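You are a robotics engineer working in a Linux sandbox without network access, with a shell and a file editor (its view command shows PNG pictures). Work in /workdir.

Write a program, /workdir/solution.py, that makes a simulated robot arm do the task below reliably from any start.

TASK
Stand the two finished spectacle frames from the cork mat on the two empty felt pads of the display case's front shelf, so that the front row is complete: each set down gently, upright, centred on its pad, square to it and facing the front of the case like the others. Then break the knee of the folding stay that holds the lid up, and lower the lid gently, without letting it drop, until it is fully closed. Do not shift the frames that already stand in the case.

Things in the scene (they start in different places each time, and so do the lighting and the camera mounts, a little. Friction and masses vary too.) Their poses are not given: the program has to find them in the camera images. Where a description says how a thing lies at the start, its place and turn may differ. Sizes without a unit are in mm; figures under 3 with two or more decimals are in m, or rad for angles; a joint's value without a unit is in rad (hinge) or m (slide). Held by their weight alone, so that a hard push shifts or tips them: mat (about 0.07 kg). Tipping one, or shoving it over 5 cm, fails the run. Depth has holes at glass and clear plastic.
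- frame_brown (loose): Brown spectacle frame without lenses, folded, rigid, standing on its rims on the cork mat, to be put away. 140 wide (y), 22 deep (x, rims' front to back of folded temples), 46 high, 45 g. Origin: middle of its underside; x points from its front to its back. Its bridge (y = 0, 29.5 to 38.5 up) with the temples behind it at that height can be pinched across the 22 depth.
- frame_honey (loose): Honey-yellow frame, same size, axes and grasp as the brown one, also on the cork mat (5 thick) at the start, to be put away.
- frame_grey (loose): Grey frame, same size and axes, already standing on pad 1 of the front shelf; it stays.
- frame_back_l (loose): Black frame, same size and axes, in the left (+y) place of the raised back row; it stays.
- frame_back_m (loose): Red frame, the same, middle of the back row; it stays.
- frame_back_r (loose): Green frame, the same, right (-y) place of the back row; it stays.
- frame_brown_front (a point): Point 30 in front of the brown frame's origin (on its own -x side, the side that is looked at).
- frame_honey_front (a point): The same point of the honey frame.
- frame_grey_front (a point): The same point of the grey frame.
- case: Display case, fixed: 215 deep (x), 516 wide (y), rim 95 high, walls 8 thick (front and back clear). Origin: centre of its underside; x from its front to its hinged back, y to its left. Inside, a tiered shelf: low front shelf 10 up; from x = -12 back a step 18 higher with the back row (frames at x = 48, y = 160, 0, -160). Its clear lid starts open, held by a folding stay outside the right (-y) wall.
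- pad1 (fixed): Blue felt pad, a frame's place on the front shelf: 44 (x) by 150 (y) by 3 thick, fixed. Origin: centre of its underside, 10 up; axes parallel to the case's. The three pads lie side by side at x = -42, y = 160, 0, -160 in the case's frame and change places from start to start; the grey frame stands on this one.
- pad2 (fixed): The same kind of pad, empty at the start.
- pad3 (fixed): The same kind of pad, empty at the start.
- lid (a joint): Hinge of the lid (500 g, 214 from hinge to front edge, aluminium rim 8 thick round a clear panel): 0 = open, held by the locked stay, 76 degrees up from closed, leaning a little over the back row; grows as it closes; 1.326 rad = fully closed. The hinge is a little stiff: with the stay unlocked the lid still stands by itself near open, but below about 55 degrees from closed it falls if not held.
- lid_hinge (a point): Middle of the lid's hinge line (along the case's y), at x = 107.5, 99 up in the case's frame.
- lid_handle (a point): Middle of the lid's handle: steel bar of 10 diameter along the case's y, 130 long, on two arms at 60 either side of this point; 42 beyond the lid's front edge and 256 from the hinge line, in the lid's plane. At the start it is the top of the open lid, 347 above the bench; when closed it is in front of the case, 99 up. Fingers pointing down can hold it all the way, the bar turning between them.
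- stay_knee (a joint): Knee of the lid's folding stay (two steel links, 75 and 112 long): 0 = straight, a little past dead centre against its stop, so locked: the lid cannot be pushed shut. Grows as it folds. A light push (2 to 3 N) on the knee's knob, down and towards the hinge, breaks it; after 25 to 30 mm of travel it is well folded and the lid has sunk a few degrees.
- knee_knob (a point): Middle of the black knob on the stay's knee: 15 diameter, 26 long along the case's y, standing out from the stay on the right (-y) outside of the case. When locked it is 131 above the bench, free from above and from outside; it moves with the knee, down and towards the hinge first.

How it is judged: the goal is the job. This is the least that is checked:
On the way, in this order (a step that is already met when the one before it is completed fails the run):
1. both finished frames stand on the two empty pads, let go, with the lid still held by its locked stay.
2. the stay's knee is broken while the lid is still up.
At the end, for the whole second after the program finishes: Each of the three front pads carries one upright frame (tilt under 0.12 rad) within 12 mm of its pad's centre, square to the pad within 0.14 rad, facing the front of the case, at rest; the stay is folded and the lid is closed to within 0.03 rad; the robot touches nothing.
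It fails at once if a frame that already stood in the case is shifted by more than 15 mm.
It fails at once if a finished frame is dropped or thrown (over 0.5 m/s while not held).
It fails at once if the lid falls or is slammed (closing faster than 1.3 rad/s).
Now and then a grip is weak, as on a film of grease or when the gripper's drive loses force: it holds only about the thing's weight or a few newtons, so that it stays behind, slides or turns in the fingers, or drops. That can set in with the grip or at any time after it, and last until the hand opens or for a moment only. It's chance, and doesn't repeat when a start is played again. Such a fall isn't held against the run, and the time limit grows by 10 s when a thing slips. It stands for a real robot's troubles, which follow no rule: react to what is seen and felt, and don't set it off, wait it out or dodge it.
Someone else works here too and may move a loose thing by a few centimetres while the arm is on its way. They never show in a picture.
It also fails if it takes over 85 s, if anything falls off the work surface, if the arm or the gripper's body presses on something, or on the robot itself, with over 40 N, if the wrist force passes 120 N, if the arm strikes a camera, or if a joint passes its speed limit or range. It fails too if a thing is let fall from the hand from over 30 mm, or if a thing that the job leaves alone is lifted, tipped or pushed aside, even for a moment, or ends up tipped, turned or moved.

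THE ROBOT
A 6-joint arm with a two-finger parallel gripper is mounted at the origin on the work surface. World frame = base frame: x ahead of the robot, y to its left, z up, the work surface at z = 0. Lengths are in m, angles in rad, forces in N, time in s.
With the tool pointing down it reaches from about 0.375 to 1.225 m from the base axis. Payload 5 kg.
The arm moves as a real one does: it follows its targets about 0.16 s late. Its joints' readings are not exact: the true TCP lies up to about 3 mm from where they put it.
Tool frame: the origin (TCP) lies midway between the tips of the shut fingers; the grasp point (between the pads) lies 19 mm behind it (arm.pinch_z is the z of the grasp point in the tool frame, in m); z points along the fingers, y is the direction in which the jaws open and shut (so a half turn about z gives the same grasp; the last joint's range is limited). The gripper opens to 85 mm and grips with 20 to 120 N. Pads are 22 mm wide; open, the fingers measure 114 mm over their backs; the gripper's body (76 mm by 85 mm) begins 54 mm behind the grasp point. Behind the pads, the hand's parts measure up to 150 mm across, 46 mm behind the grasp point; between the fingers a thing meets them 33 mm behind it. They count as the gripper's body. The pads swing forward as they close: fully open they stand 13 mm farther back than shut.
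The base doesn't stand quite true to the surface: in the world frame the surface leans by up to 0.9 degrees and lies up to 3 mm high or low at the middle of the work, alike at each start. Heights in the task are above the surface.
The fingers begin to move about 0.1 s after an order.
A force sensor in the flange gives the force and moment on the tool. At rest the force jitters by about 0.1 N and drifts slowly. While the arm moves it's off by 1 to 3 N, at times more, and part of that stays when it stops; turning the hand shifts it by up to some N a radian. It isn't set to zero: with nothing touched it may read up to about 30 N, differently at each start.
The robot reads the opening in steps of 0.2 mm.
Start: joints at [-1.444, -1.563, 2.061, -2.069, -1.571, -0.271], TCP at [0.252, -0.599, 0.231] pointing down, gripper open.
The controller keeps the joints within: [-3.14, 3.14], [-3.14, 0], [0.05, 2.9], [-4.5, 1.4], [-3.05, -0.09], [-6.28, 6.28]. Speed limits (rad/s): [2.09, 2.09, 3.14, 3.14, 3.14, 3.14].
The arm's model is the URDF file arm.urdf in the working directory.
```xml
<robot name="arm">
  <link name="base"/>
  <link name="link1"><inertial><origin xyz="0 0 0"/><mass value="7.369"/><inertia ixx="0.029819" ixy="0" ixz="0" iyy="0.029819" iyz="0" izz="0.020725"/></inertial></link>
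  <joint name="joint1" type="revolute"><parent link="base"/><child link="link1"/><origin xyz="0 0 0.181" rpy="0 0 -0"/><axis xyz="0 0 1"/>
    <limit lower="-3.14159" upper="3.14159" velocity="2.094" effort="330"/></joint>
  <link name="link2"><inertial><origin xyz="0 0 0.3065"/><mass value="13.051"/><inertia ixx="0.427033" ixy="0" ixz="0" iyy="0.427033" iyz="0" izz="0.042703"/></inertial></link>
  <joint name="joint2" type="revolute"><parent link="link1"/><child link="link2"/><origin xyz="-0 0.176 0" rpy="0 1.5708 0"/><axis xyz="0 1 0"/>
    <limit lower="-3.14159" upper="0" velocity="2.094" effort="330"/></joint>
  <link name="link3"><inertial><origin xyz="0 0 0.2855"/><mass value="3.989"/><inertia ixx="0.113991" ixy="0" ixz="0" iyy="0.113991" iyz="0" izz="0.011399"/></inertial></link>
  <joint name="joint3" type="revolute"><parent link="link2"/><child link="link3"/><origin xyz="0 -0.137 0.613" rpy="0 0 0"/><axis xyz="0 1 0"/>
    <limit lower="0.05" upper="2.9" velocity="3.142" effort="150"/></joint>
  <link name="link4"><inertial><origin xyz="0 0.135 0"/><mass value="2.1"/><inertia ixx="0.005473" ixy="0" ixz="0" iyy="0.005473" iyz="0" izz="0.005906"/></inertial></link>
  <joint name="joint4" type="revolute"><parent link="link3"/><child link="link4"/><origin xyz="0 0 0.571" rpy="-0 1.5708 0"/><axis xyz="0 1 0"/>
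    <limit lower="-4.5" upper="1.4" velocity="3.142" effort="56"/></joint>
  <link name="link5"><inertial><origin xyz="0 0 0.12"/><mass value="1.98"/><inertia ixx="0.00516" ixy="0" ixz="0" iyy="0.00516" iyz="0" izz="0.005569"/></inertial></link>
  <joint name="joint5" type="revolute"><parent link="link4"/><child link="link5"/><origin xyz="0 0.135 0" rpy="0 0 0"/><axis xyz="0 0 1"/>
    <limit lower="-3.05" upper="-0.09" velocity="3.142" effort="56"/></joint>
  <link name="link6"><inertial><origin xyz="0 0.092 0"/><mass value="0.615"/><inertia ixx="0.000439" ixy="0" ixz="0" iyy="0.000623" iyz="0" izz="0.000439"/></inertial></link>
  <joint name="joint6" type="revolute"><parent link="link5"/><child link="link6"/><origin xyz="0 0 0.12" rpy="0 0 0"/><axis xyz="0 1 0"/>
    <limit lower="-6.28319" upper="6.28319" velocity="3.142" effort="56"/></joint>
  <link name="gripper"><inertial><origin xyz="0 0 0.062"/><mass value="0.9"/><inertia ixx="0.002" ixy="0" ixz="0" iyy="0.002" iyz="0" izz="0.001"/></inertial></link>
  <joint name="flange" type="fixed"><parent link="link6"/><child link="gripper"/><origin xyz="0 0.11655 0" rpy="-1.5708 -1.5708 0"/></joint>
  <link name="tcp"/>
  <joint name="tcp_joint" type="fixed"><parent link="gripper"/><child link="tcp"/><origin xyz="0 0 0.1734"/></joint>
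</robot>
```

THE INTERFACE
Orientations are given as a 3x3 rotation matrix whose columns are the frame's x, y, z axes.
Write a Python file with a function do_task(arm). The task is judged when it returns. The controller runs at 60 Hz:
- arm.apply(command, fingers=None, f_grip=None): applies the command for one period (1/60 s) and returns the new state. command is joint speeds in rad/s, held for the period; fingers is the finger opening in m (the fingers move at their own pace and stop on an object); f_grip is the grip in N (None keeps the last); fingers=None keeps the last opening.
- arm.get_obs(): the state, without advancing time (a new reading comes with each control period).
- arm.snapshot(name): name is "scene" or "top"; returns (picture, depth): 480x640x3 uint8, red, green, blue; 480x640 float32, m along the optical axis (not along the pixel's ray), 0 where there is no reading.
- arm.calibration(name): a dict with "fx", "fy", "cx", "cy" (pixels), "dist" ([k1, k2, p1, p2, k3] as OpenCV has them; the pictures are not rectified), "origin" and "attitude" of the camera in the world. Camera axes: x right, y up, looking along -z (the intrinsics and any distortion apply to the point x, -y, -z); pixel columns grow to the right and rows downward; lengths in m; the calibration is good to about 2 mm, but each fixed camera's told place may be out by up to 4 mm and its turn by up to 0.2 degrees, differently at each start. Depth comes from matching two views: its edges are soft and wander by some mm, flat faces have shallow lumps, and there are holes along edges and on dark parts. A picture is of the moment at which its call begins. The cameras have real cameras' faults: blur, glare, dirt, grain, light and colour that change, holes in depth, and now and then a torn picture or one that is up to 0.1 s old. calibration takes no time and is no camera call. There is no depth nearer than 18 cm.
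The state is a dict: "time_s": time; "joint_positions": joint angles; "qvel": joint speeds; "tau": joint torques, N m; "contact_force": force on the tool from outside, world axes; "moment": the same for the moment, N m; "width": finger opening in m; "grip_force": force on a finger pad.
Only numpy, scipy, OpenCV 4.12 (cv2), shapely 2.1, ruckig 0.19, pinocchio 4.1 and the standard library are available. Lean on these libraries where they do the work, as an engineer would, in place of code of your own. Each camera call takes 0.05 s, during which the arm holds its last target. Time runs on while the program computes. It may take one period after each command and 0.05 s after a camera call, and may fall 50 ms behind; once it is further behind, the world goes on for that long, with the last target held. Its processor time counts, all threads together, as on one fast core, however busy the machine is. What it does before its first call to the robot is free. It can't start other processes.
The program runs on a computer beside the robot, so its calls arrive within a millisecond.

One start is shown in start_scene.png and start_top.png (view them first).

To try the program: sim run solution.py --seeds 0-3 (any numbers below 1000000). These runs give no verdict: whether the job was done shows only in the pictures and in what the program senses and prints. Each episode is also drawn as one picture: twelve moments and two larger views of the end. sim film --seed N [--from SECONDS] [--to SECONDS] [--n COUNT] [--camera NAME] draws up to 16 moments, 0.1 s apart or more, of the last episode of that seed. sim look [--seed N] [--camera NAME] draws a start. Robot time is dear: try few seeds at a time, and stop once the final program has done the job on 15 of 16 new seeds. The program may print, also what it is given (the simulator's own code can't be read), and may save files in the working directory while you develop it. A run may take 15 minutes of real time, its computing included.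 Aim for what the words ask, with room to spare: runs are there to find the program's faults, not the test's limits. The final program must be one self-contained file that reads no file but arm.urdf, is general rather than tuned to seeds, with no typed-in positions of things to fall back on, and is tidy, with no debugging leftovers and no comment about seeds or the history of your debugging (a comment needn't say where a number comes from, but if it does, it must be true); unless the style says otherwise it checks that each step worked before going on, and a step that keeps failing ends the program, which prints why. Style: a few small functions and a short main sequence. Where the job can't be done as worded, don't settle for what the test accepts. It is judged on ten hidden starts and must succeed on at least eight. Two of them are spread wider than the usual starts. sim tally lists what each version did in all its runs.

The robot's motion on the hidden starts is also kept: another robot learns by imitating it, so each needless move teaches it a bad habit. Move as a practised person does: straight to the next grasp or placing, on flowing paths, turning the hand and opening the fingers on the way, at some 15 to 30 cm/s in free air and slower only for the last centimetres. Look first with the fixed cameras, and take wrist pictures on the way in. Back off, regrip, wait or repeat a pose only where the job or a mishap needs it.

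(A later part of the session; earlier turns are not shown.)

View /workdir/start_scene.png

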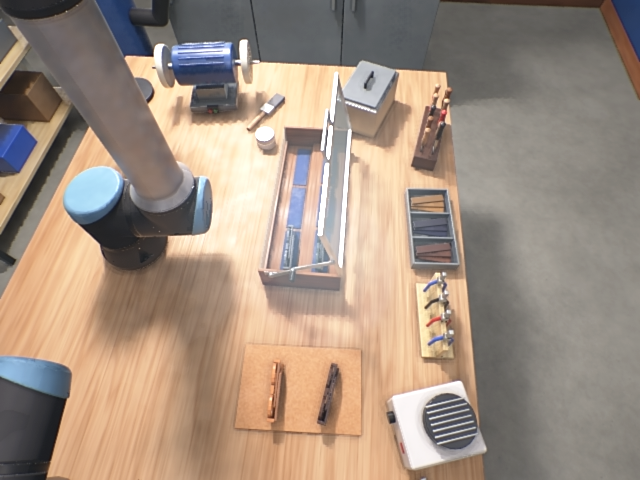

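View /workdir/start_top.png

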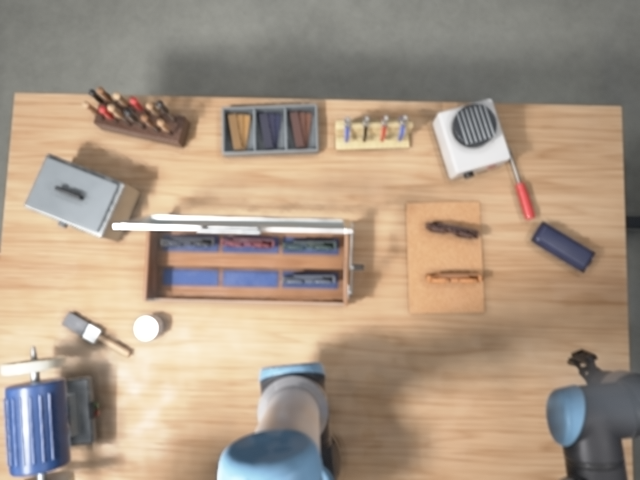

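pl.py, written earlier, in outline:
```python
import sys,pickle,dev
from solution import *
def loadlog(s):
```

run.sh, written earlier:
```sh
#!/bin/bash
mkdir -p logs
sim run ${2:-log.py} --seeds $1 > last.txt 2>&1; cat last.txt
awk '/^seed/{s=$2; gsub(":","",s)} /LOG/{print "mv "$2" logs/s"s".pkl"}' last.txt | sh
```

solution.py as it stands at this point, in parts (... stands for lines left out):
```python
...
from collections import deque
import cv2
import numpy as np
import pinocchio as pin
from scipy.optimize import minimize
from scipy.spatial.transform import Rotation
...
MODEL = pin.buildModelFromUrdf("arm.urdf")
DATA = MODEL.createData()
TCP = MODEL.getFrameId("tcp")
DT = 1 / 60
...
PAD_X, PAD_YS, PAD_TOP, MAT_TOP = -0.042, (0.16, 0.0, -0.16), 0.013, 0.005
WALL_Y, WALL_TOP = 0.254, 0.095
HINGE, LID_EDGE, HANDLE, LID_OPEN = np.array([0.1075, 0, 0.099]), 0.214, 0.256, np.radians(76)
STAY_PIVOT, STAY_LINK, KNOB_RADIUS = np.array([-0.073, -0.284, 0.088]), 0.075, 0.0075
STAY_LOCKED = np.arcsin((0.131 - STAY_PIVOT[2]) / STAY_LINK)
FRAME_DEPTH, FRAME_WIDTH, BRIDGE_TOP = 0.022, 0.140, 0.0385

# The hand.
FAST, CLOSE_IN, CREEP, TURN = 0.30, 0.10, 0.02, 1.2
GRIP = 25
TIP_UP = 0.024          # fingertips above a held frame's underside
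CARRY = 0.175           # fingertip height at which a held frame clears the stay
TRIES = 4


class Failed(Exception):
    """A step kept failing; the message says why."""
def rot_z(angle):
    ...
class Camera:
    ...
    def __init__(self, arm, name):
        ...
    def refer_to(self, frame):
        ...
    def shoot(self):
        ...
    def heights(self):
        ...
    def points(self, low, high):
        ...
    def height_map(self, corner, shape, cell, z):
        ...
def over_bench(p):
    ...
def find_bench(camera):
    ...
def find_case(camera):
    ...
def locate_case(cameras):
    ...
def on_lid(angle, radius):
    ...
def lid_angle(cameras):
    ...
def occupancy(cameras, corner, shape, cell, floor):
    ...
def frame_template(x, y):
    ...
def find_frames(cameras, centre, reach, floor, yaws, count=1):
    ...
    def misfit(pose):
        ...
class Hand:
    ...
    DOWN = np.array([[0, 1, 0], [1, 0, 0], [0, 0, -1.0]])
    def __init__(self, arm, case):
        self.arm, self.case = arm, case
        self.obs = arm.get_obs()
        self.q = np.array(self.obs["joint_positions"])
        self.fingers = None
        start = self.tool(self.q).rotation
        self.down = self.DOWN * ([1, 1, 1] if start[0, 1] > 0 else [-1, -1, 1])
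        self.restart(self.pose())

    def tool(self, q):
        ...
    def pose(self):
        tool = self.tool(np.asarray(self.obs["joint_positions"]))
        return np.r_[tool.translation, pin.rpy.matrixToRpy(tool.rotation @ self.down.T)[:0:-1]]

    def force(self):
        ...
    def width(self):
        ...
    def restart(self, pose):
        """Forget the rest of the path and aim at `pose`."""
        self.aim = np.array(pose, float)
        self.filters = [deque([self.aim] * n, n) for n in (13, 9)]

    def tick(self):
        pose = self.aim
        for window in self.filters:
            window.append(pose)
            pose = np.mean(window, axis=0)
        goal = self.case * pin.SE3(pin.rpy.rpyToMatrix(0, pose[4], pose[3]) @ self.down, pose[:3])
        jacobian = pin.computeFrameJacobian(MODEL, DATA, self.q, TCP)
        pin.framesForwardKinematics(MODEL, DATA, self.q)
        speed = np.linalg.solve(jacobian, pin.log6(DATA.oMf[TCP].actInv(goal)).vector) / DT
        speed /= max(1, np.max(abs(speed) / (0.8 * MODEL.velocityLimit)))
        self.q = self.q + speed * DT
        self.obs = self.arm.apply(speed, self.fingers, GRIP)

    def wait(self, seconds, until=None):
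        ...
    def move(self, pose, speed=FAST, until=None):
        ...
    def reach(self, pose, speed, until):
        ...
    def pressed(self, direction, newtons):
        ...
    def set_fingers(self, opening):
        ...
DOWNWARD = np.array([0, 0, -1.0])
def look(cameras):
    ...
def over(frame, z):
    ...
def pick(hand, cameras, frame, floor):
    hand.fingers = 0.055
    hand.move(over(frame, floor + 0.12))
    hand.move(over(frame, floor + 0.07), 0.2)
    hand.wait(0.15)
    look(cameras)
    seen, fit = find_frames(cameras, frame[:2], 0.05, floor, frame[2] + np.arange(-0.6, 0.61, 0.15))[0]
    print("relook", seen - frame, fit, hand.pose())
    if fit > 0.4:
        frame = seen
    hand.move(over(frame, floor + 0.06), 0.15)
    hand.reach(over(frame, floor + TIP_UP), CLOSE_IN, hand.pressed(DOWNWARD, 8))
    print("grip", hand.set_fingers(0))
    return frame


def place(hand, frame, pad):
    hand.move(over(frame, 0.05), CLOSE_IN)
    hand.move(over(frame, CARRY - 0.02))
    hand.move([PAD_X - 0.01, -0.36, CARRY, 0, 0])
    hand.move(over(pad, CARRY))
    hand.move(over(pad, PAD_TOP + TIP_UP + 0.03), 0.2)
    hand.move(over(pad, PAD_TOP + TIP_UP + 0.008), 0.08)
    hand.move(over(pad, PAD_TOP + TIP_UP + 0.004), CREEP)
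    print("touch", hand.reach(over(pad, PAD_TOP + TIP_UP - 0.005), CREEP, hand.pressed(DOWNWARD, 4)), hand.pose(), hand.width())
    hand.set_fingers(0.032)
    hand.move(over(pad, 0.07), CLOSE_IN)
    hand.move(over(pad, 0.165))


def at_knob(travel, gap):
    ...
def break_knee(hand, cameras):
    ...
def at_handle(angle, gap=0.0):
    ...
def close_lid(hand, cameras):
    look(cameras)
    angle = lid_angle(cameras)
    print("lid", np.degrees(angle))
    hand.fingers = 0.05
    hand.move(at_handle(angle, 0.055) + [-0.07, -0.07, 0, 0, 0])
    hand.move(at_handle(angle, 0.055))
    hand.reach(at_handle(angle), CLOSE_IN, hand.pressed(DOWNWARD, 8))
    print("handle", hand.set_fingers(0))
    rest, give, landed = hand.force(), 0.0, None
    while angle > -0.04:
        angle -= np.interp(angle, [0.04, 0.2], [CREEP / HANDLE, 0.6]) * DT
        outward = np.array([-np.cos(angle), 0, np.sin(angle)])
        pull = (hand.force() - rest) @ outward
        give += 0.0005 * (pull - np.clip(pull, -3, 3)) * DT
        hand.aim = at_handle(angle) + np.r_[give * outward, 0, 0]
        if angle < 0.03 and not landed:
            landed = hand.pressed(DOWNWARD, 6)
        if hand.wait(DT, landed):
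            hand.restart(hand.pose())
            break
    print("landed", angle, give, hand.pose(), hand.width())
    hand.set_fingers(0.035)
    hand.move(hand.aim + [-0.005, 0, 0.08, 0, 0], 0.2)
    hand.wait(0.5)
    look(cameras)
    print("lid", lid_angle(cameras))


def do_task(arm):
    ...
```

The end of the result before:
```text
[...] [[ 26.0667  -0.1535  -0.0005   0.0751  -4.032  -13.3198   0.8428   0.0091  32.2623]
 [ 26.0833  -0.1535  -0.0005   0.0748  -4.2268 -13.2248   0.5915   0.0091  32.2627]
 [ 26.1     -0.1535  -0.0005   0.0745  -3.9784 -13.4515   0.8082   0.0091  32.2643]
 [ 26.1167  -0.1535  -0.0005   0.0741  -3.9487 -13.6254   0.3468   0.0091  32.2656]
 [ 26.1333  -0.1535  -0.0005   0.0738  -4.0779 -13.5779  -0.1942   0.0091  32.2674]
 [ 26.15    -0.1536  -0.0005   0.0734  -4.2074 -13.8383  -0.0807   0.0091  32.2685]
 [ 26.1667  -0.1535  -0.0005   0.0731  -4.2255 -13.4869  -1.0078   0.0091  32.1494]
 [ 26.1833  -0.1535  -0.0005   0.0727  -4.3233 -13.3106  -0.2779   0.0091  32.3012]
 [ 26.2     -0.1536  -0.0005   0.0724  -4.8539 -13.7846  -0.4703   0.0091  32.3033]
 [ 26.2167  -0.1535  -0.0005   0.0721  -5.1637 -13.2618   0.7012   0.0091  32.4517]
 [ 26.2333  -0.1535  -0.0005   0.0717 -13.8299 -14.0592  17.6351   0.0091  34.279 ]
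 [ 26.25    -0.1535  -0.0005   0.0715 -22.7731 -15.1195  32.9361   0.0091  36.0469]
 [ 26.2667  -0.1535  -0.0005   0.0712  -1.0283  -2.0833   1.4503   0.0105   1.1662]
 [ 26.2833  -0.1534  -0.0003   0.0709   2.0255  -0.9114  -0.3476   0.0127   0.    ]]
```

```bash
cd /workdir; python - <<'E'
s=open('solution.py').read()
s=s.replace("0.30, 0.10, 0.02, 1.2\nGRIP = 25","0.29, 0.10, 0.009, 1.2\nGRIP = 20").replace("TIP_UP = 0.024 ","TIP_UP = 0.023 ")
s=s.replace("""        self.fingers = None
""","""        self.fingers = None
        self.bias = np.zeros(5)     # what to add to a pose seen by the cameras to get there
        self.give = np.zeros(3)     # how far the hand has yielded to a load
""")
s=s.replace("@ self.down.T)[:0:-1]]","@ self.down.T)[:0:-1]] - self.bias")
s=s.replace("""        self.aim = np.array(pose, float)
        self.filters = [deque([self.aim] * n, n) for n in (13, 9)]""","""        self.aim, self.give = np.array(pose, float), np.zeros(3)
        self.filters = [deque([self.aim + self.bias] * n, n) for n in (13, 9)]""")
s=s.replace("        pose = self.aim\n","        pose = self.aim + self.bias\n").replace("@ self.down, pose[:3])","@ self.down, pose[:3] + self.give)")
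s=s.replace("""    print("grip", hand.set_fingers(0))
    return frame
""","""    print("grip", hand.set_fingers(0), hand.obs["grip_force"])
    cameras[0].shoot()
    held, fit = find_frames(cameras[:1], frame[:2], 0.04, floor, [frame[2]])[0]
    off = rot_z(-frame[2])[:2, :2] @ (held - frame)[:2]
    print("held", off, held[2] - frame[2], fit)
    return frame
""")
s=s.replace("""    hand.move(over(pad, PAD_TOP + TIP_UP + 0.008), 0.08)
    hand.move(over(pad, PAD_TOP + TIP_UP + 0.004), CREEP)
""","""    hand.move(over(pad, PAD_TOP + TIP_UP + 0.012), 0.08)
    hand.move(over(pad, PAD_TOP + TIP_UP + 0.003), 0.04)
""").replace("hand.pressed(DOWNWARD, 4))","hand.pressed(DOWNWARD, 3.5))")
a=s.index("    rest, give, landed");b=s.index('    hand.set_fingers(0.035)')
s=s[:a]+'''    rest = hand.force()
    while angle > -0.08:
        angle -= np.interp(angle, [0.01, 0.16], [0.05, 0.6]) * DT
        hand.aim = at_handle(angle)
        hand.tick()
        _, _, rise = hand.pose()[:3] + [0, 0, 0.021] - HINGE
        now = np.arctan2(rise, HINGE[0] - hand.pose()[0])
        opening = np.array([np.sin(now), 0, np.cos(now)])
        load = hand.force() - rest
        if load @ opening > (10 if angle < 0.1 else 25):
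            break
        load -= (load @ opening) * opening
        hand.give += 0.00025 * (load - np.clip(load, -1.5, 1.5)) * DT
    print("landed", angle, hand.give, hand.pose(), hand.width())
    hand.restart(hand.pose())
'''+s[b:]
open('solution.py','w').write(s)
E
./run.sh 1-8 | sed 's/np.float64//g; s/array//g'
```

```text
seed 1: ran (29.37 s, 0.07 s of it while the program computed)
  peaks (forces smoothed over 0.04 s; joint_speed as a share of its limit): {'wrist_N': 45.11, 'joint_speed': 0.39}
  printed:
    0.00 [(([-0.0685, -0.495 , -0.011 ]), (0.7334509491920471)), (([-0.2176, -0.4773, -0.2926]), (0.7141255140304565))] [0.16, -0.16]
    1.53 relook [ 0.0006 -0.0003  0.0134] 0.5805580615997314 [-0.2191 -0.4815  0.1069 -0.2792 -0.0002]
    3.02 grip 0.02046 22.45018232613802
    3.02 held [0.0007 0.0014] -0.012121364065612261 0.4394382834434509
    7.95 touch True [-0.042   0.16    0.0351  0.      0.    ] 0.02046
    11.60 relook [ 0.0008 -0.0012 -0.0194] 0.4872763752937317 [-0.0677 -0.4909  0.1064 -0.0111 -0.0004]
    13.08 grip 0.02046 22.518130782991648
    13.08 held [ 0.012  -0.0019] -0.22387213520644803 0.29669660329818726
    16.68 touch True [-0.042  -0.16    0.0351  0.     -0.0001] 0.02046
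    18.40 row [(([-0.0408,  0.1582, -0.0226]), (0.7125066518783569)), (([-0.0428, -0.001 ,  0.0444]), (0.7145051956176758)), (([-0.041 , -0.1601, -0.0003]), (0.7034163475036621))]
    19.88 blocked False
    20.20 lid 71.27308835924771
    23.23 handle 0.0093
    26.68 landed -0.03932977372938264 [-0.0013 -0.     -0.    ] [-0.1501 -0.      0.0717  0.0001  0.0009] 0.0093
    27.97 lid 0.013387331537277739
    LOG logs/t3874515.pkl
seed 2: ran (31.48 s, 0.13 s of it while the program computed)
  peaks (forces smoothed over 0.04 s; joint_speed as a share of its limit): {'wrist_N': 49.69, 'joint_speed': 0.49}
  printed:
    0.00 [(([ 0.0634, -0.5337, -0.3438]), (0.7116949558258057)), (([-0.0668, -0.5147, -0.7778]), (0.7006009221076965))] [0.0, 0.16]
    1.74 relook [-0.0001 -0.0004  0.0139] 0.4893817901611328 [-0.0684 -0.519   0.1066 -0.7593 -0.0003]
    3.23 grip 0.02046 22.824379280791618
    3.23 held [0.0024 0.001 ] 0.007452274035716244 0.4360746145248413
    8.14 touch True [-0.042   0.16    0.0347  0.     -0.    ] 0.02046
    12.03 relook [-0.0005  0.0012  0.0254] 0.48593831062316895 [ 0.0615 -0.53    0.1063 -0.337  -0.0006]
    13.51 grip 0.02046 23.332529025210533
    13.51 held [ 0.0113 -0.0031] -0.17750256397166453 0.34049633145332336
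    17.82 touch True [-0.042  -0.      0.0359  0.      0.0001] 0.020305
    20.09 row [(([-0.0401,  0.156 ,  0.0231]), (0.7080919742584229)), (([-0.0356, -0.003 ,  0.0096]), (0.7337855696678162)), (([-0.0427, -0.1596, -0.0161]), (0.7049802541732788))]
    21.57 blocked False
    21.89 lid 71.3098076320565
    24.93 handle 0.009145
    28.73 landed -0.05677498071160071 [-0.0062 -0.0004  0.0033] [-0.1551 -0.0005  0.0704  0.0001  0.0014] 0.0093
    30.01 lid 0.00865870273289799
    LOG logs/t3971042.pkl
seed 3: ran (28.09 s, 0.12 s of it while the program computed)
  peaks (forces smoothed over 0.04 s; joint_speed as a share of its limit): {'wrist_N': 46.98, 'joint_speed': 0.45}
  printed:
    0.00 [(([-0.0238, -0.4981, -0.2911]), (0.7428900003433228)), (([-0.1628, -0.498 ,  0.1794]), (0.7002760767936707))] [0.0, -0.16]
    1.59 relook [-0.0008 -0.0002 -0.0108] 0.5842794179916382 [-0.1641 -0.5023  0.1068  0.1844 -0.0002]
    3.08 grip 0.02046 23.333375598303974
    3.08 held [0.0011 0.0004] -0.003928180091130634 0.36252322793006897
    7.14 touch True [-0.042   0.      0.0371  0.0001  0.0001] 0.02046
    10.24 relook [0.0002 0.0006 0.0133] 0.5432320237159729 [-0.0242 -0.494   0.1065 -0.2837 -0.0006]
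    11.72 grip 0.02046 22.631003446877003
    11.72 held [ 0.0082 -0.0019] -0.0991877314597221 0.32022035121917725
    15.19 touch True [-0.042  -0.16    0.0365  0.      0.0001] 0.02046
    16.91 row [(([-0.046 ,  0.1574, -0.0004]), (0.713647723197937)), (([-0.0408,  0.0009,  0.0296]), (0.7363203763961792)), (([-0.0406, -0.1609,  0.0381]), (0.7182004451751709))]
    18.39 blocked False
    18.71 lid 70.6121716340681
    21.74 handle 0.0093
    25.34 landed -0.04779436062112208 [-0.0034  0.0007  0.0014] [-0.1523  0.0007  0.0708  0.0001  0.0012] 0.0093
    26.62 lid 0.010530926075737405
    LOG logs/t4103550.pkl
seed 4: ran (27.9 s, 0.07 s of it while the program computed)
  peaks (forces smoothed over 0.04 s; joint_speed as a share of its limit): {'wrist_N': 42.78, 'joint_speed': 0.46}
  printed:
    0.00 [(([-0.1474, -0.4124, -0.4456]), (0.7251893877983093)), (([-0.0032, -0.4679,  0.2263]), (0.6730955839157104))] [-0.16, 0.0]
    1.80 relook [0.0005 0.0013 0.0135] 0.5338190793991089 [-0.1489 -0.4168  0.1065 -0.4334 -0.0004]
    3.28 grip 0.020305 23.223592444555834
    3.28 held [-0.0006  0.001 ] 0.0007014132657258143 0.4292701780796051
    7.20 touch True [-0.042  -0.      0.0363 -0.      0.    ] 0.020305
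    10.23 relook [ 0.0035 -0.002  -0.0601] 0.3857305645942688 [-0.0043 -0.4641  0.1066  0.2191 -0.0003]
    11.72 grip 0.020305 22.964152122294763
    11.72 held [ 0.0019 -0.0047] -0.077419323123357 0.2717382609844208
    15.20 touch True [-0.042  -0.16    0.0356 -0.      0.    ] 0.020305
    16.92 row [(([-0.041 ,  0.1568,  0.0341]), (0.6868748068809509)), (([-0.0425, -0.0014,  0.0117]), (0.7464988827705383)), (([-0.0441, -0.1615, -0.0335]), (0.6929170489311218))]
    18.40 blocked False
    18.72 lid 72.02679081573045
    21.75 handle 0.009145
    25.22 landed -0.03906657859945405 [-0.0007 -0.0003 -0.0004] [-0.1496 -0.0003  0.0713  0.      0.001 ] 0.0093
    26.50 lid 0.011767260595882324
    LOG logs/t3880636.pkl
seed 5: ran (28.93 s, 0.13 s of it while the program computed)
  peaks (forces smoothed over 0.04 s; joint_speed as a share of its limit): {'wrist_N': 49.72, 'joint_speed': 0.43}
  printed:
    0.00 [(([-0.1741, -0.4443, -0.0937]), (0.7205734252929688)), (([-0.0059, -0.4455,  0.3909]), (0.706021785736084))] [0.16, -0.16]
    1.65 relook [ 0.0001 -0.0005  0.0087] 0.6327690482139587 [-0.1755 -0.4486  0.1067 -0.0849 -0.0003]
    3.13 grip 0.02046 22.03720271587372
    3.13 held [ 0.002  -0.0002] -0.01747660457862149 0.3648011386394501
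    7.70 touch True [-0.042   0.16    0.0368  0.      0.0001] 0.02046
    11.18 relook [ 0.0027 -0.0006 -0.0688] 0.42708298563957214 [-0.0071 -0.4416  0.1068  0.3766 -0.0002]
    12.67 grip 0.020615 23.9498128912237
    12.67 held [ 0.0025 -0.0007] 0.004454245543822732 0.2838280498981476
    16.07 touch True [-0.042  -0.16    0.0357  0.      0.    ] 0.020615
    17.78 row [(([-0.0398,  0.1586, -0.0534]), (0.7188575267791748)), (([-0.0438, -0.    ,  0.0129]), (0.7203888297080994)), (([-0.0425, -0.161 ,  0.0386]), (0.696861743927002))]
    19.27 blocked False
    19.58 lid 71.28705704486754
    22.62 handle 0.0093
    26.18 landed -0.045142262792636265 [-0.0024  0.0001  0.0007] [-0.1513  0.0002  0.0709  0.0002  0.0012] 0.0093
    27.47 lid 0.0068758542782288695
    LOG logs/t3964342.pkl
seed 6: ran (29.22 s, 0.07 s of it while the program computed)
  peaks (forces smoothed over 0.04 s; joint_speed as a share of its limit): {'wrist_N': 45.8, 'joint_speed': 0.48}
  printed:
    0.00 [(([-0.1205, -0.4636,  0.4892]), (0.7058085799217224)), (([ 0.0533, -0.4982, -0.2367]), (0.7293469309806824))] [0.16, -0.16]
    1.65 relook [ 0.0012 -0.0028 -0.011 ] 0.5134289860725403 [-0.1224 -0.4677  0.1067  0.4885 -0.0001]
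    3.13 grip 0.020305 22.56430819630623
    3.13 held [0.0018 0.0002] -0.02271637464000964 0.30652356147766113
    7.57 touch True [-0.042   0.16    0.0373  0.      0.0001] 0.020305
    11.30 relook [0.0002 0.0008 0.0133] 0.47851288318634033 [ 0.0513 -0.4947  0.1064 -0.2313 -0.0006]
    12.78 grip 0.02046 23.073915996465075
    12.78 held [ 0.0035 -0.0003] 0.008041846314360168 0.23200653493404388
    16.42 touch True [-0.042 -0.16   0.036 -0.    -0.   ] 0.02046
    18.13 row [(([-0.0405,  0.1605,  0.0079]), (0.6903253793716431)), (([-0.0455,  0.0021,  0.0261]), (0.728542149066925)), (([-0.0412, -0.1592, -0.0163]), (0.7089157700538635))]
    19.62 blocked False
    19.93 lid 71.62262012163363
    22.97 handle 0.009145
    26.53 landed -0.04466317321277865 [-0.0028  0.0012  0.0011] [-0.1518  0.0013  0.0713  0.0001  0.0013] 0.0093
    27.82 lid 0.011880955741718296
    LOG logs/t4244755.pkl
seed 7: ran (28.65 s, 0.07 s of it while the program computed)
  peaks (forces smoothed over 0.04 s; joint_speed as a share of its limit): {'wrist_N': 47.39, 'joint_speed': 0.46}
  printed:
    0.00 [(([-0.1582, -0.4584, -0.2433]), (0.7233493328094482)), (([-0.0465, -0.4311, -0.2341]), (0.7176374793052673))] [0.16, -0.16]
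    1.60 relook [-0.0001 -0.001   0.0058] 0.5858566761016846 [-0.1593 -0.4628  0.1067 -0.231  -0.0003]
    3.08 grip 0.020305 23.15396392950788
    3.08 held [0.0014 0.0002] -0.0002406599692290623 0.4456586241722107
    7.67 touch True [-0.042   0.16    0.0365 -0.     -0.    ] 0.020305
    11.10 relook [-0.0007 -0.0012  0.0012] 0.5489091873168945 [-0.0463 -0.4271  0.1069 -0.2248 -0.0004]
    12.58 grip 0.020305 22.661030245944858
    12.58 held [0.0054 0.0004] -0.07208575507596557 0.31504854559898376
    15.87 touch True [-0.042  -0.16    0.036  -0.      0.0001] 0.020305
    17.58 row [(([-0.041 ,  0.158 , -0.0002]), (0.6987724900245667)), (([-0.0447, -0.002 ,  0.0119]), (0.7227016091346741)), (([-0.0415, -0.1608,  0.0201]), (0.7406739592552185))]
    19.07 blocked False
    19.38 lid 71.87249895785469
    22.42 handle 0.009145
    25.97 landed -0.04345696714888569 [-0.0021  0.0002  0.0005] [-0.151   0.0003  0.0711  0.0001  0.0011] 0.0093
    27.25 lid 0.012448443178796668
    LOG logs/t3848792.pkl
seed 8: ran (29.81 s, 0.06 s of it while the program computed)
  peaks (forces smoothed over 0.04 s; joint_speed as a share of its limit): {'wrist_N': 52.68, 'joint_speed': 0.45}
  printed:
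    0.00 [(([-0.1783, -0.4351, -0.5933]), (0.7235610485076904)), (([-0.0531, -0.4412, -0.3824]), (0.7342290878295898))] [0.16, 0.0]
    1.49 relook [-0.0002  0.0001 -0.0041] 0.5513418912887573 [-0.1805 -0.4389  0.1069 -0.575  -0.0003]
    2.98 grip 0.02046 23.042685200634878
    2.98 held [0.005  0.0017] 0.018268361637421737 0.46851226687431335
    7.47 touch True [-0.042   0.16    0.0373 -0.      0.0001] 0.02046
    10.93 relook [0.0008 0.0021 0.0228] 0.5475180745124817 [-0.0528 -0.4372  0.1069 -0.3682 -0.0005]
    12.41 grip 0.020305 23.291407618671656
    12.41 held [ 0.0099 -0.0049] -0.1170673482961106 0.29336535930633545
    16.21 touch True [-0.042   0.      0.0367 -0.     -0.    ] 0.020305
    18.48 row [(([-0.0386,  0.156 ,  0.0188]), (0.6732791662216187)), (([-0.0373, -0.003 ,  0.0141]), (0.7011749744415283)), (([-0.0417, -0.1589,  0.0148]), (0.6588702201843262))]
    19.96 blocked False
    20.27 lid 71.22302866513412
    23.31 handle 0.0093
    27.12 landed -0.05773780684568837 [-0.006   0.0004  0.0031] [-0.1549  0.0007  0.0699  0.0001  0.0015] 0.0093
    28.41 lid 0.01135241361550244
    LOG logs/t4184550.pkl
seed 1 drawn, picture: /workdir/pics/film_25_1.png
seed 2 drawn, picture: /workdir/pics/film_25_2.png
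seed 3 drawn, picture: /workdir/pics/film_25_3.png
seed 4 drawn, picture: /workdir/pics/film_25_4.png
seed 5 drawn, picture: /workdir/pics/film_25_5.png
seed 6 drawn, picture: /workdir/pics/film_25_6.png
seed 7 drawn, picture: /workdir/pics/film_25_7.png
seed 8 drawn, picture: /workdir/pics/film_25_8.png
8 run
```

```bash
cd /workdir; python pl.py 2; cat > t4.py <<'E'
from pl import *
np.set_printoptions(precision=3,suppress=True,linewidth=200)
for s in range(1,9):
    L,R=loadlog(s);F=np.linalg.norm(R[:,4:7],axis=1);from scipy.signal import find_peaks
    k=find_peaks(F,height=8,distance=40)[0];print(s,[(round(R[i,0],1),R[i,4:7].round().tolist()) for i in k].__repr__().replace('np.float64',''))
E
python t4.py
```

View /workdir/z.png

View /workdir/z2.png

```text
1 [((8.0), [-5.0, -2.0, 13.0]), ((16.7), [-5.0, 2.0, 17.0]), ((23.2), [-3.0, -0.0, 9.0]), ((25.0), [-13.0, -1.0, 4.0]), ((26.8), [-32.0, -2.0, 44.0])]
2 [((8.2), [-1.0, -2.0, 11.0]), ((17.9), [-4.0, -1.0, 16.0]), ((25.4), [-4.0, -1.0, 14.0]), ((26.1), [-17.0, -4.0, 17.0]), ((26.8), [-22.0, -4.0, 8.0]), ((27.5), [-10.0, -2.0, 1.0]), ((28.8), [-34.0, -8.0, 48.0])]
3 [((7.2), [-2.0, -1.0, 14.0]), ((15.2), [-3.0, 1.0, 15.0]), ((22.3), [-2.0, 1.0, 10.0]), ((22.9), [-10.0, 1.0, 12.0]), ((23.7), [-16.0, 2.0, 4.0]), ((25.4), [-32.0, -2.0, 45.0])]
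4 [((7.2), [-3.0, 2.0, 15.0]), ((15.2), [-2.0, 4.0, 15.0]), ((21.7), [-3.0, 2.0, 9.0]), ((23.7), [-12.0, -2.0, 3.0]), ((25.3), [-30.0, 2.0, 42.0])]
5 [((7.8), [-2.0, -1.0, 14.0]), ((16.1), [-1.0, 2.0, 11.0]), ((22.5), [-0.0, 0.0, 9.0]), ((24.0), [-11.0, 0.0, 8.0]), ((24.7), [-11.0, 2.0, 2.0]), ((26.2), [-32.0, 2.0, 48.0])]
6 [((7.6), [-3.0, -3.0, 17.0]), ((16.5), [-0.0, 1.0, 13.0]), ((23.4), [-0.0, 2.0, 10.0]), ((24.1), [-6.0, 3.0, 10.0]), ((24.8), [-14.0, 2.0, 6.0]), ((26.6), [-31.0, 1.0, 44.0])]
7 [((7.7), [-3.0, -2.0, 16.0]), ((15.9), [-2.0, 2.0, 15.0]), ((22.3), [-2.0, -1.0, 10.0]), ((23.8), [-9.0, 1.0, 8.0]), ((24.4), [-13.0, 0.0, 3.0]), ((26.0), [-32.0, -0.0, 46.0])]
8 [((7.5), [-3.0, 1.0, 12.0]), ((16.3), [-3.0, 3.0, 15.0]), ((23.1), [-10.0, 1.0, 4.0]), ((24.1), [-11.0, 4.0, 18.0]), ((24.8), [-21.0, 2.0, 13.0]), ((25.5), [-16.0, 4.0, 1.0]), ((26.2), [-9.0, 4.0, 0.0]), ((27.2), [-36.0, 10.0, 50.0])]
```

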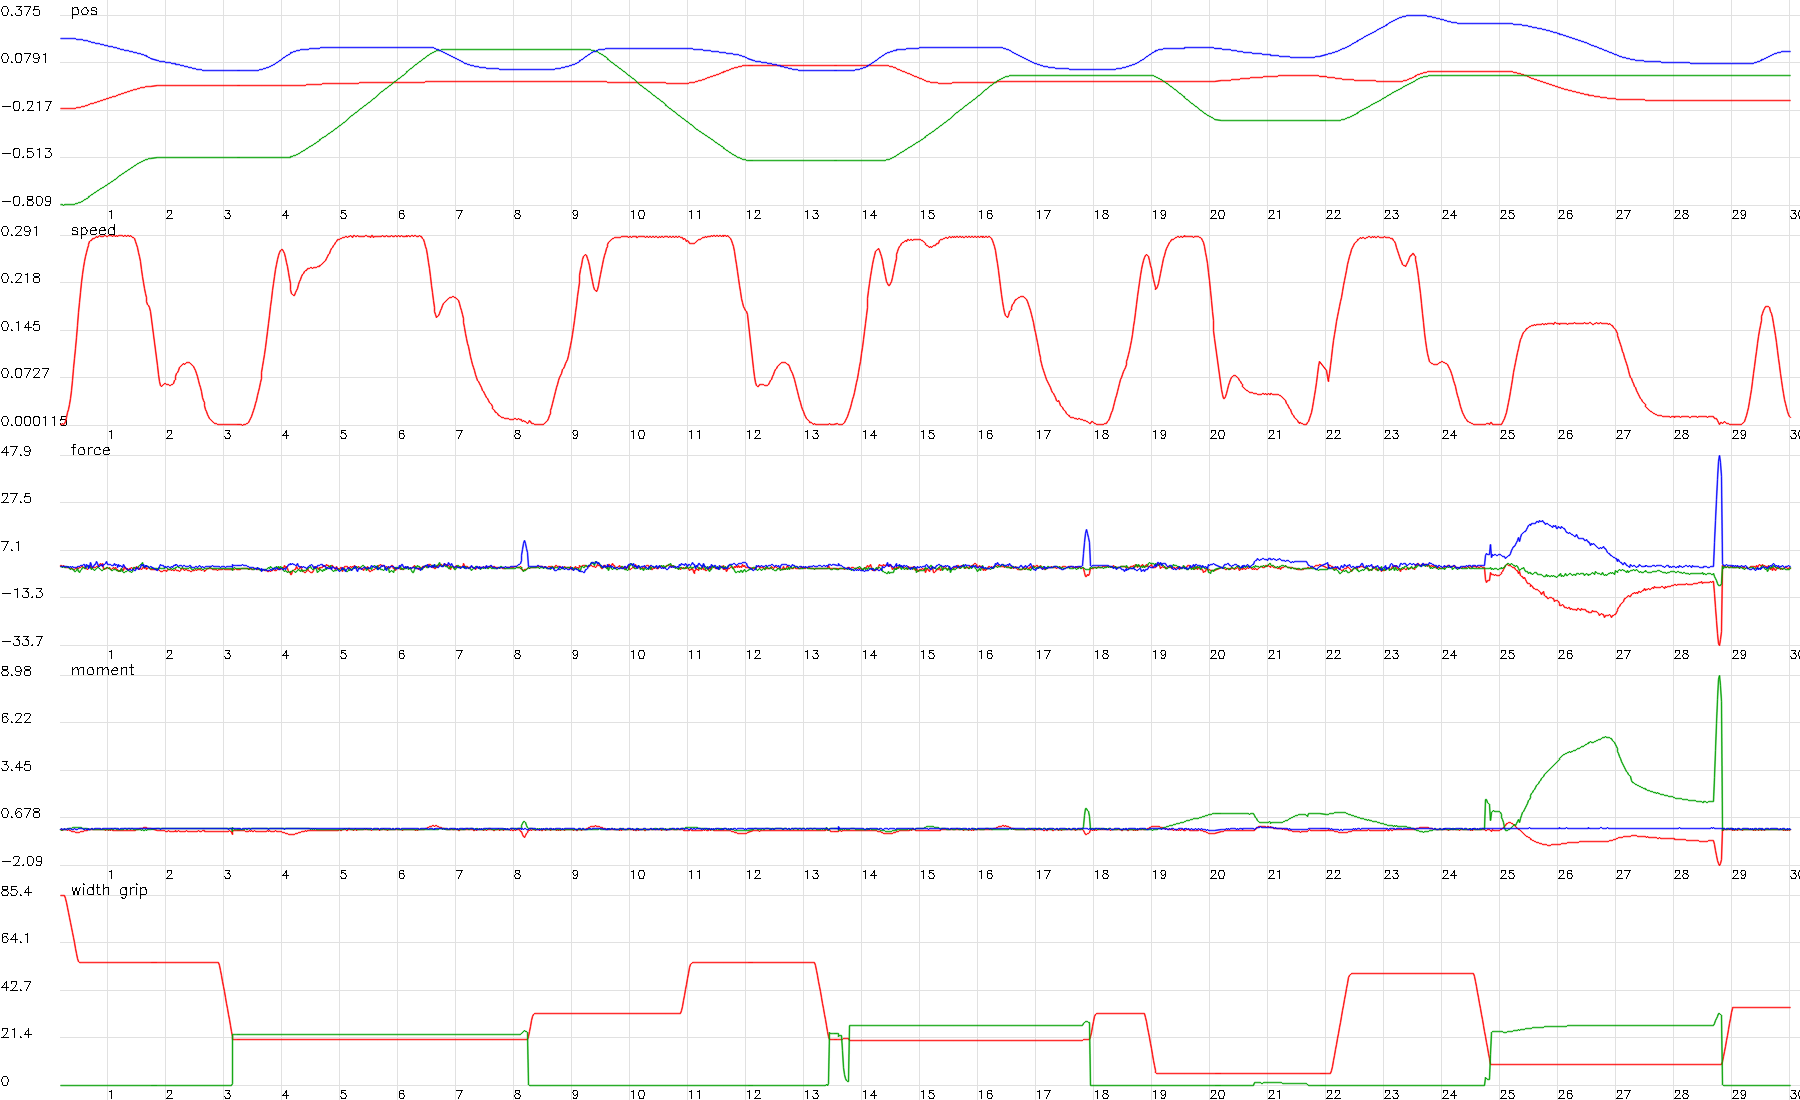

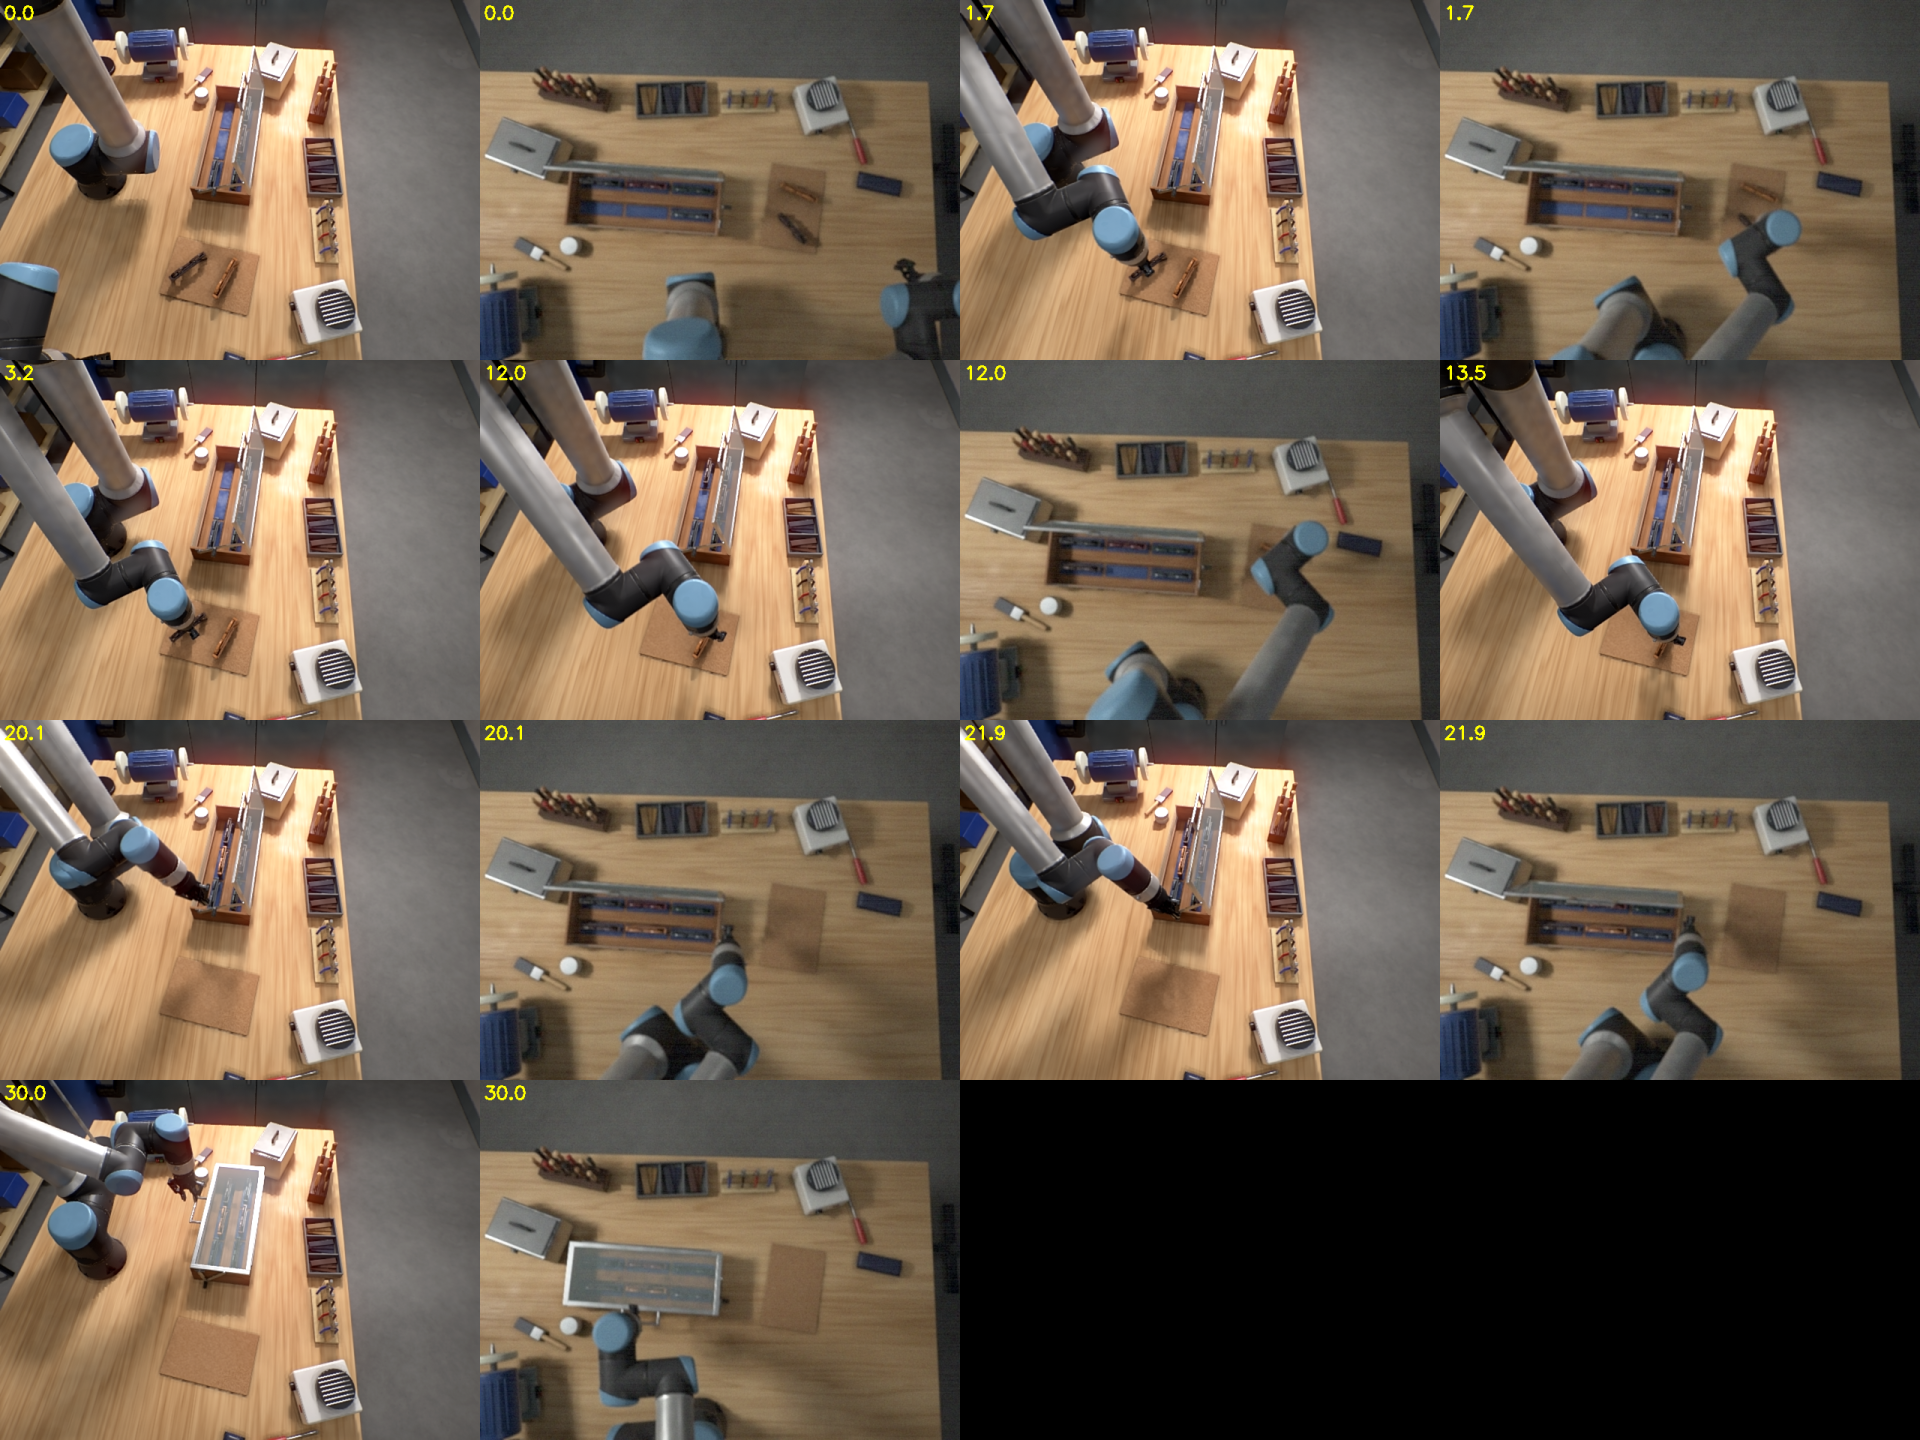

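```bash
cd /workdir; cat > t5.py <<'E'
exec(open('t1.py').read().split('for s in')[0])
from pl import loadlog
for s in range(1,9):
    L,R=loadlog(s);k=(R[:,7]<.0208)&(R[:,7]>.008)&(R[:,8]<15)
    print(s,R[k,0].round(2))
L,R=loadlog(2);print(R[(R[:,0]>13.5)&(R[:,0]<13.85)][:,[0,3,7,8]].T)
off=[];face=[];back=[]
for s in range(16):
    d=load(s);a=A(d,0);C=[Camera(a,n) for n in('scene','top')];T=locate_case(C)
    R=[find_frames(C,(PAD_X,y),.02,PAD_TOP,np.arange(-.3,.31,.1))[0] for y in PAD_YS]
    back.append([find_frames(C[1:],(.048,y),.01,.031,[0])[0][0][:2]-[.048,y] for y in PAD_YS])
    o=[]
    for c in C:
        im=cv2.remap(np.mean([x[0] for x in d[c.name]['shots']],0).astype(np.float32),*c.rectify,1)
        b=(im[...,2]-im[...,0])/(im.sum(2)+10)
        g=np.column_stack([[.001,0,0],[0,.001,0],np.r_[-.082,-.25,.013]-c.origin])
        m=cv2.warpPerspective(b,c.K@c.pose.rotation.T@g,(81,501),flags=1|cv2.WARP_INVERSE_MAP)
        e=[]
        for y,r in zip(PAD_YS,R):
            if r[1]<.4:
                p=m[int((y+.25)*1000)-30:int((y+.25)*1000)+50].mean(0);w=np.clip((p-p[8:12].mean())/(p[35:45].mean()-p[8:12].mean()),0,1);w=np.clip(w*3-1,0,1)[8:-8]
                e.append((w*np.arange(-32,33)).sum()/w.sum())
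        o.append(np.mean(e))
    off.append(o)
    F=[(f[0],MAT_TOP) for f in find_frames(C,(-.05,-.55),(.3,.22),MAT_TOP,np.arange(-1.55,1.57,.1),2)]+[(max(R,key=lambda r:r[1])[0],PAD_TOP)]
    for f,fl in F:
        p=(np.vstack([c.points(fl+.025,fl+.06) for c in C])-np.r_[f[:2],0])@rot_z(f[2]);p=p[(abs(p[:,0])<.014)&(abs(abs(p[:,1])-.035)<.017)]
        face.append((np.percentile(p[p[:,0]<0,2],80)-np.percentile(p[p[:,0]>0,2],80))*1000)
print('pad colour offset mm',np.mean(off,0),np.std(off,0));print('back',np.mean(back,(0,1)),np.std(back,(0,1)));print(np.reshape(face,(-1,3)).T.round(1))
E
python t5.py
```

```text
1 [17.83 17.85 17.87 17.88 17.9  20.43 20.45 20.47 20.48 20.5  20.52 23.08 23.1  23.12 23.13 23.15 26.8  26.82 26.83 26.85 26.87]
2 [13.69 18.98 18.99 19.01 19.02 19.04 22.12 22.14 22.16 22.18 22.19 22.21 24.78 24.79 24.81 24.82 24.84 28.84 28.86 28.88 28.89 28.91]
3 [16.34 16.36 16.38 16.39 16.41 18.94 18.96 18.98 18.99 19.01 19.02 21.59 21.61 21.62 21.64 21.66 25.46 25.48 25.49 25.51 25.52]
4 [16.35 16.37 16.38 16.4  16.42 18.95 18.97 18.98 19.   19.02 19.03 21.6  21.62 21.63 21.65 21.67 25.33 25.35 25.37 25.38 25.4 ]
5 [17.22 17.23 17.25 17.27 17.28 19.82 19.83 19.85 19.87 19.88 19.9  22.47 22.48 22.5  22.52 22.53 26.3  26.32 26.33 26.35 26.37]
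6 [17.57 17.58 17.6  17.62 17.63 20.17 20.18 20.2  20.22 20.23 20.25 22.82 22.83 22.85 22.87 22.88 26.65 26.67 26.68 26.7  26.72]
7 [17.02 17.03 17.05 17.07 17.08 19.62 19.63 19.65 19.67 19.68 19.7  22.27 22.28 22.3  22.32 22.33 26.08 26.1  26.12 26.13 26.15]
8 [17.36 17.38 17.39 17.41 17.42 20.51 20.52 20.54 20.56 20.58 20.59 23.16 23.18 23.19 23.21 23.22 27.24 27.26 27.28 27.29 27.31]
[[13.5083 13.575  13.5917 13.6083 13.625  13.6417 13.6583 13.675  13.6917 13.7083 13.725  13.7417 13.7583 13.775  13.7917 13.8083 13.825  13.8417]
 [ 0.028   0.028   0.028   0.028   0.028   0.028   0.028   0.028   0.0281  0.0281  0.0282  0.0283  0.0285  0.0288  0.0291  0.0295  0.03    0.0306]
 [ 0.0205  0.0205  0.0205  0.0203  0.0203  0.0203  0.0203  0.0206  0.0208  0.0209  0.0209  0.0209  0.0209  0.0209  0.0202  0.0202  0.0202  0.0202]
 [23.3325 23.3415 23.3411 21.736  22.1238 22.1303 22.1011 15.709   7.7201  4.5178  2.8717  2.0436  1.7809  1.7398 26.5519 26.6732 26.6728 26.6731]]
pad colour offset mm [-0.9765 -0.9077] [0.5404 0.7815]
back [-0.0023  0.0005] [0.002  0.0024]
[[3.2 2.1 4.1 5.  3.8 1.8 4.2 4.2 4.6 4.  4.3 5.8 4.  4.1 3.7 3.6]
 [3.4 3.7 3.5 2.8 3.  6.3 2.3 3.  2.2 2.8 3.1 4.5 3.3 2.9 4.9 3.6]
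 [3.4 1.7 2.6 3.9 3.2 7.3 1.8 1.8 3.3 3.4 2.3 3.7 1.2 2.4 4.3 3.3]]
```

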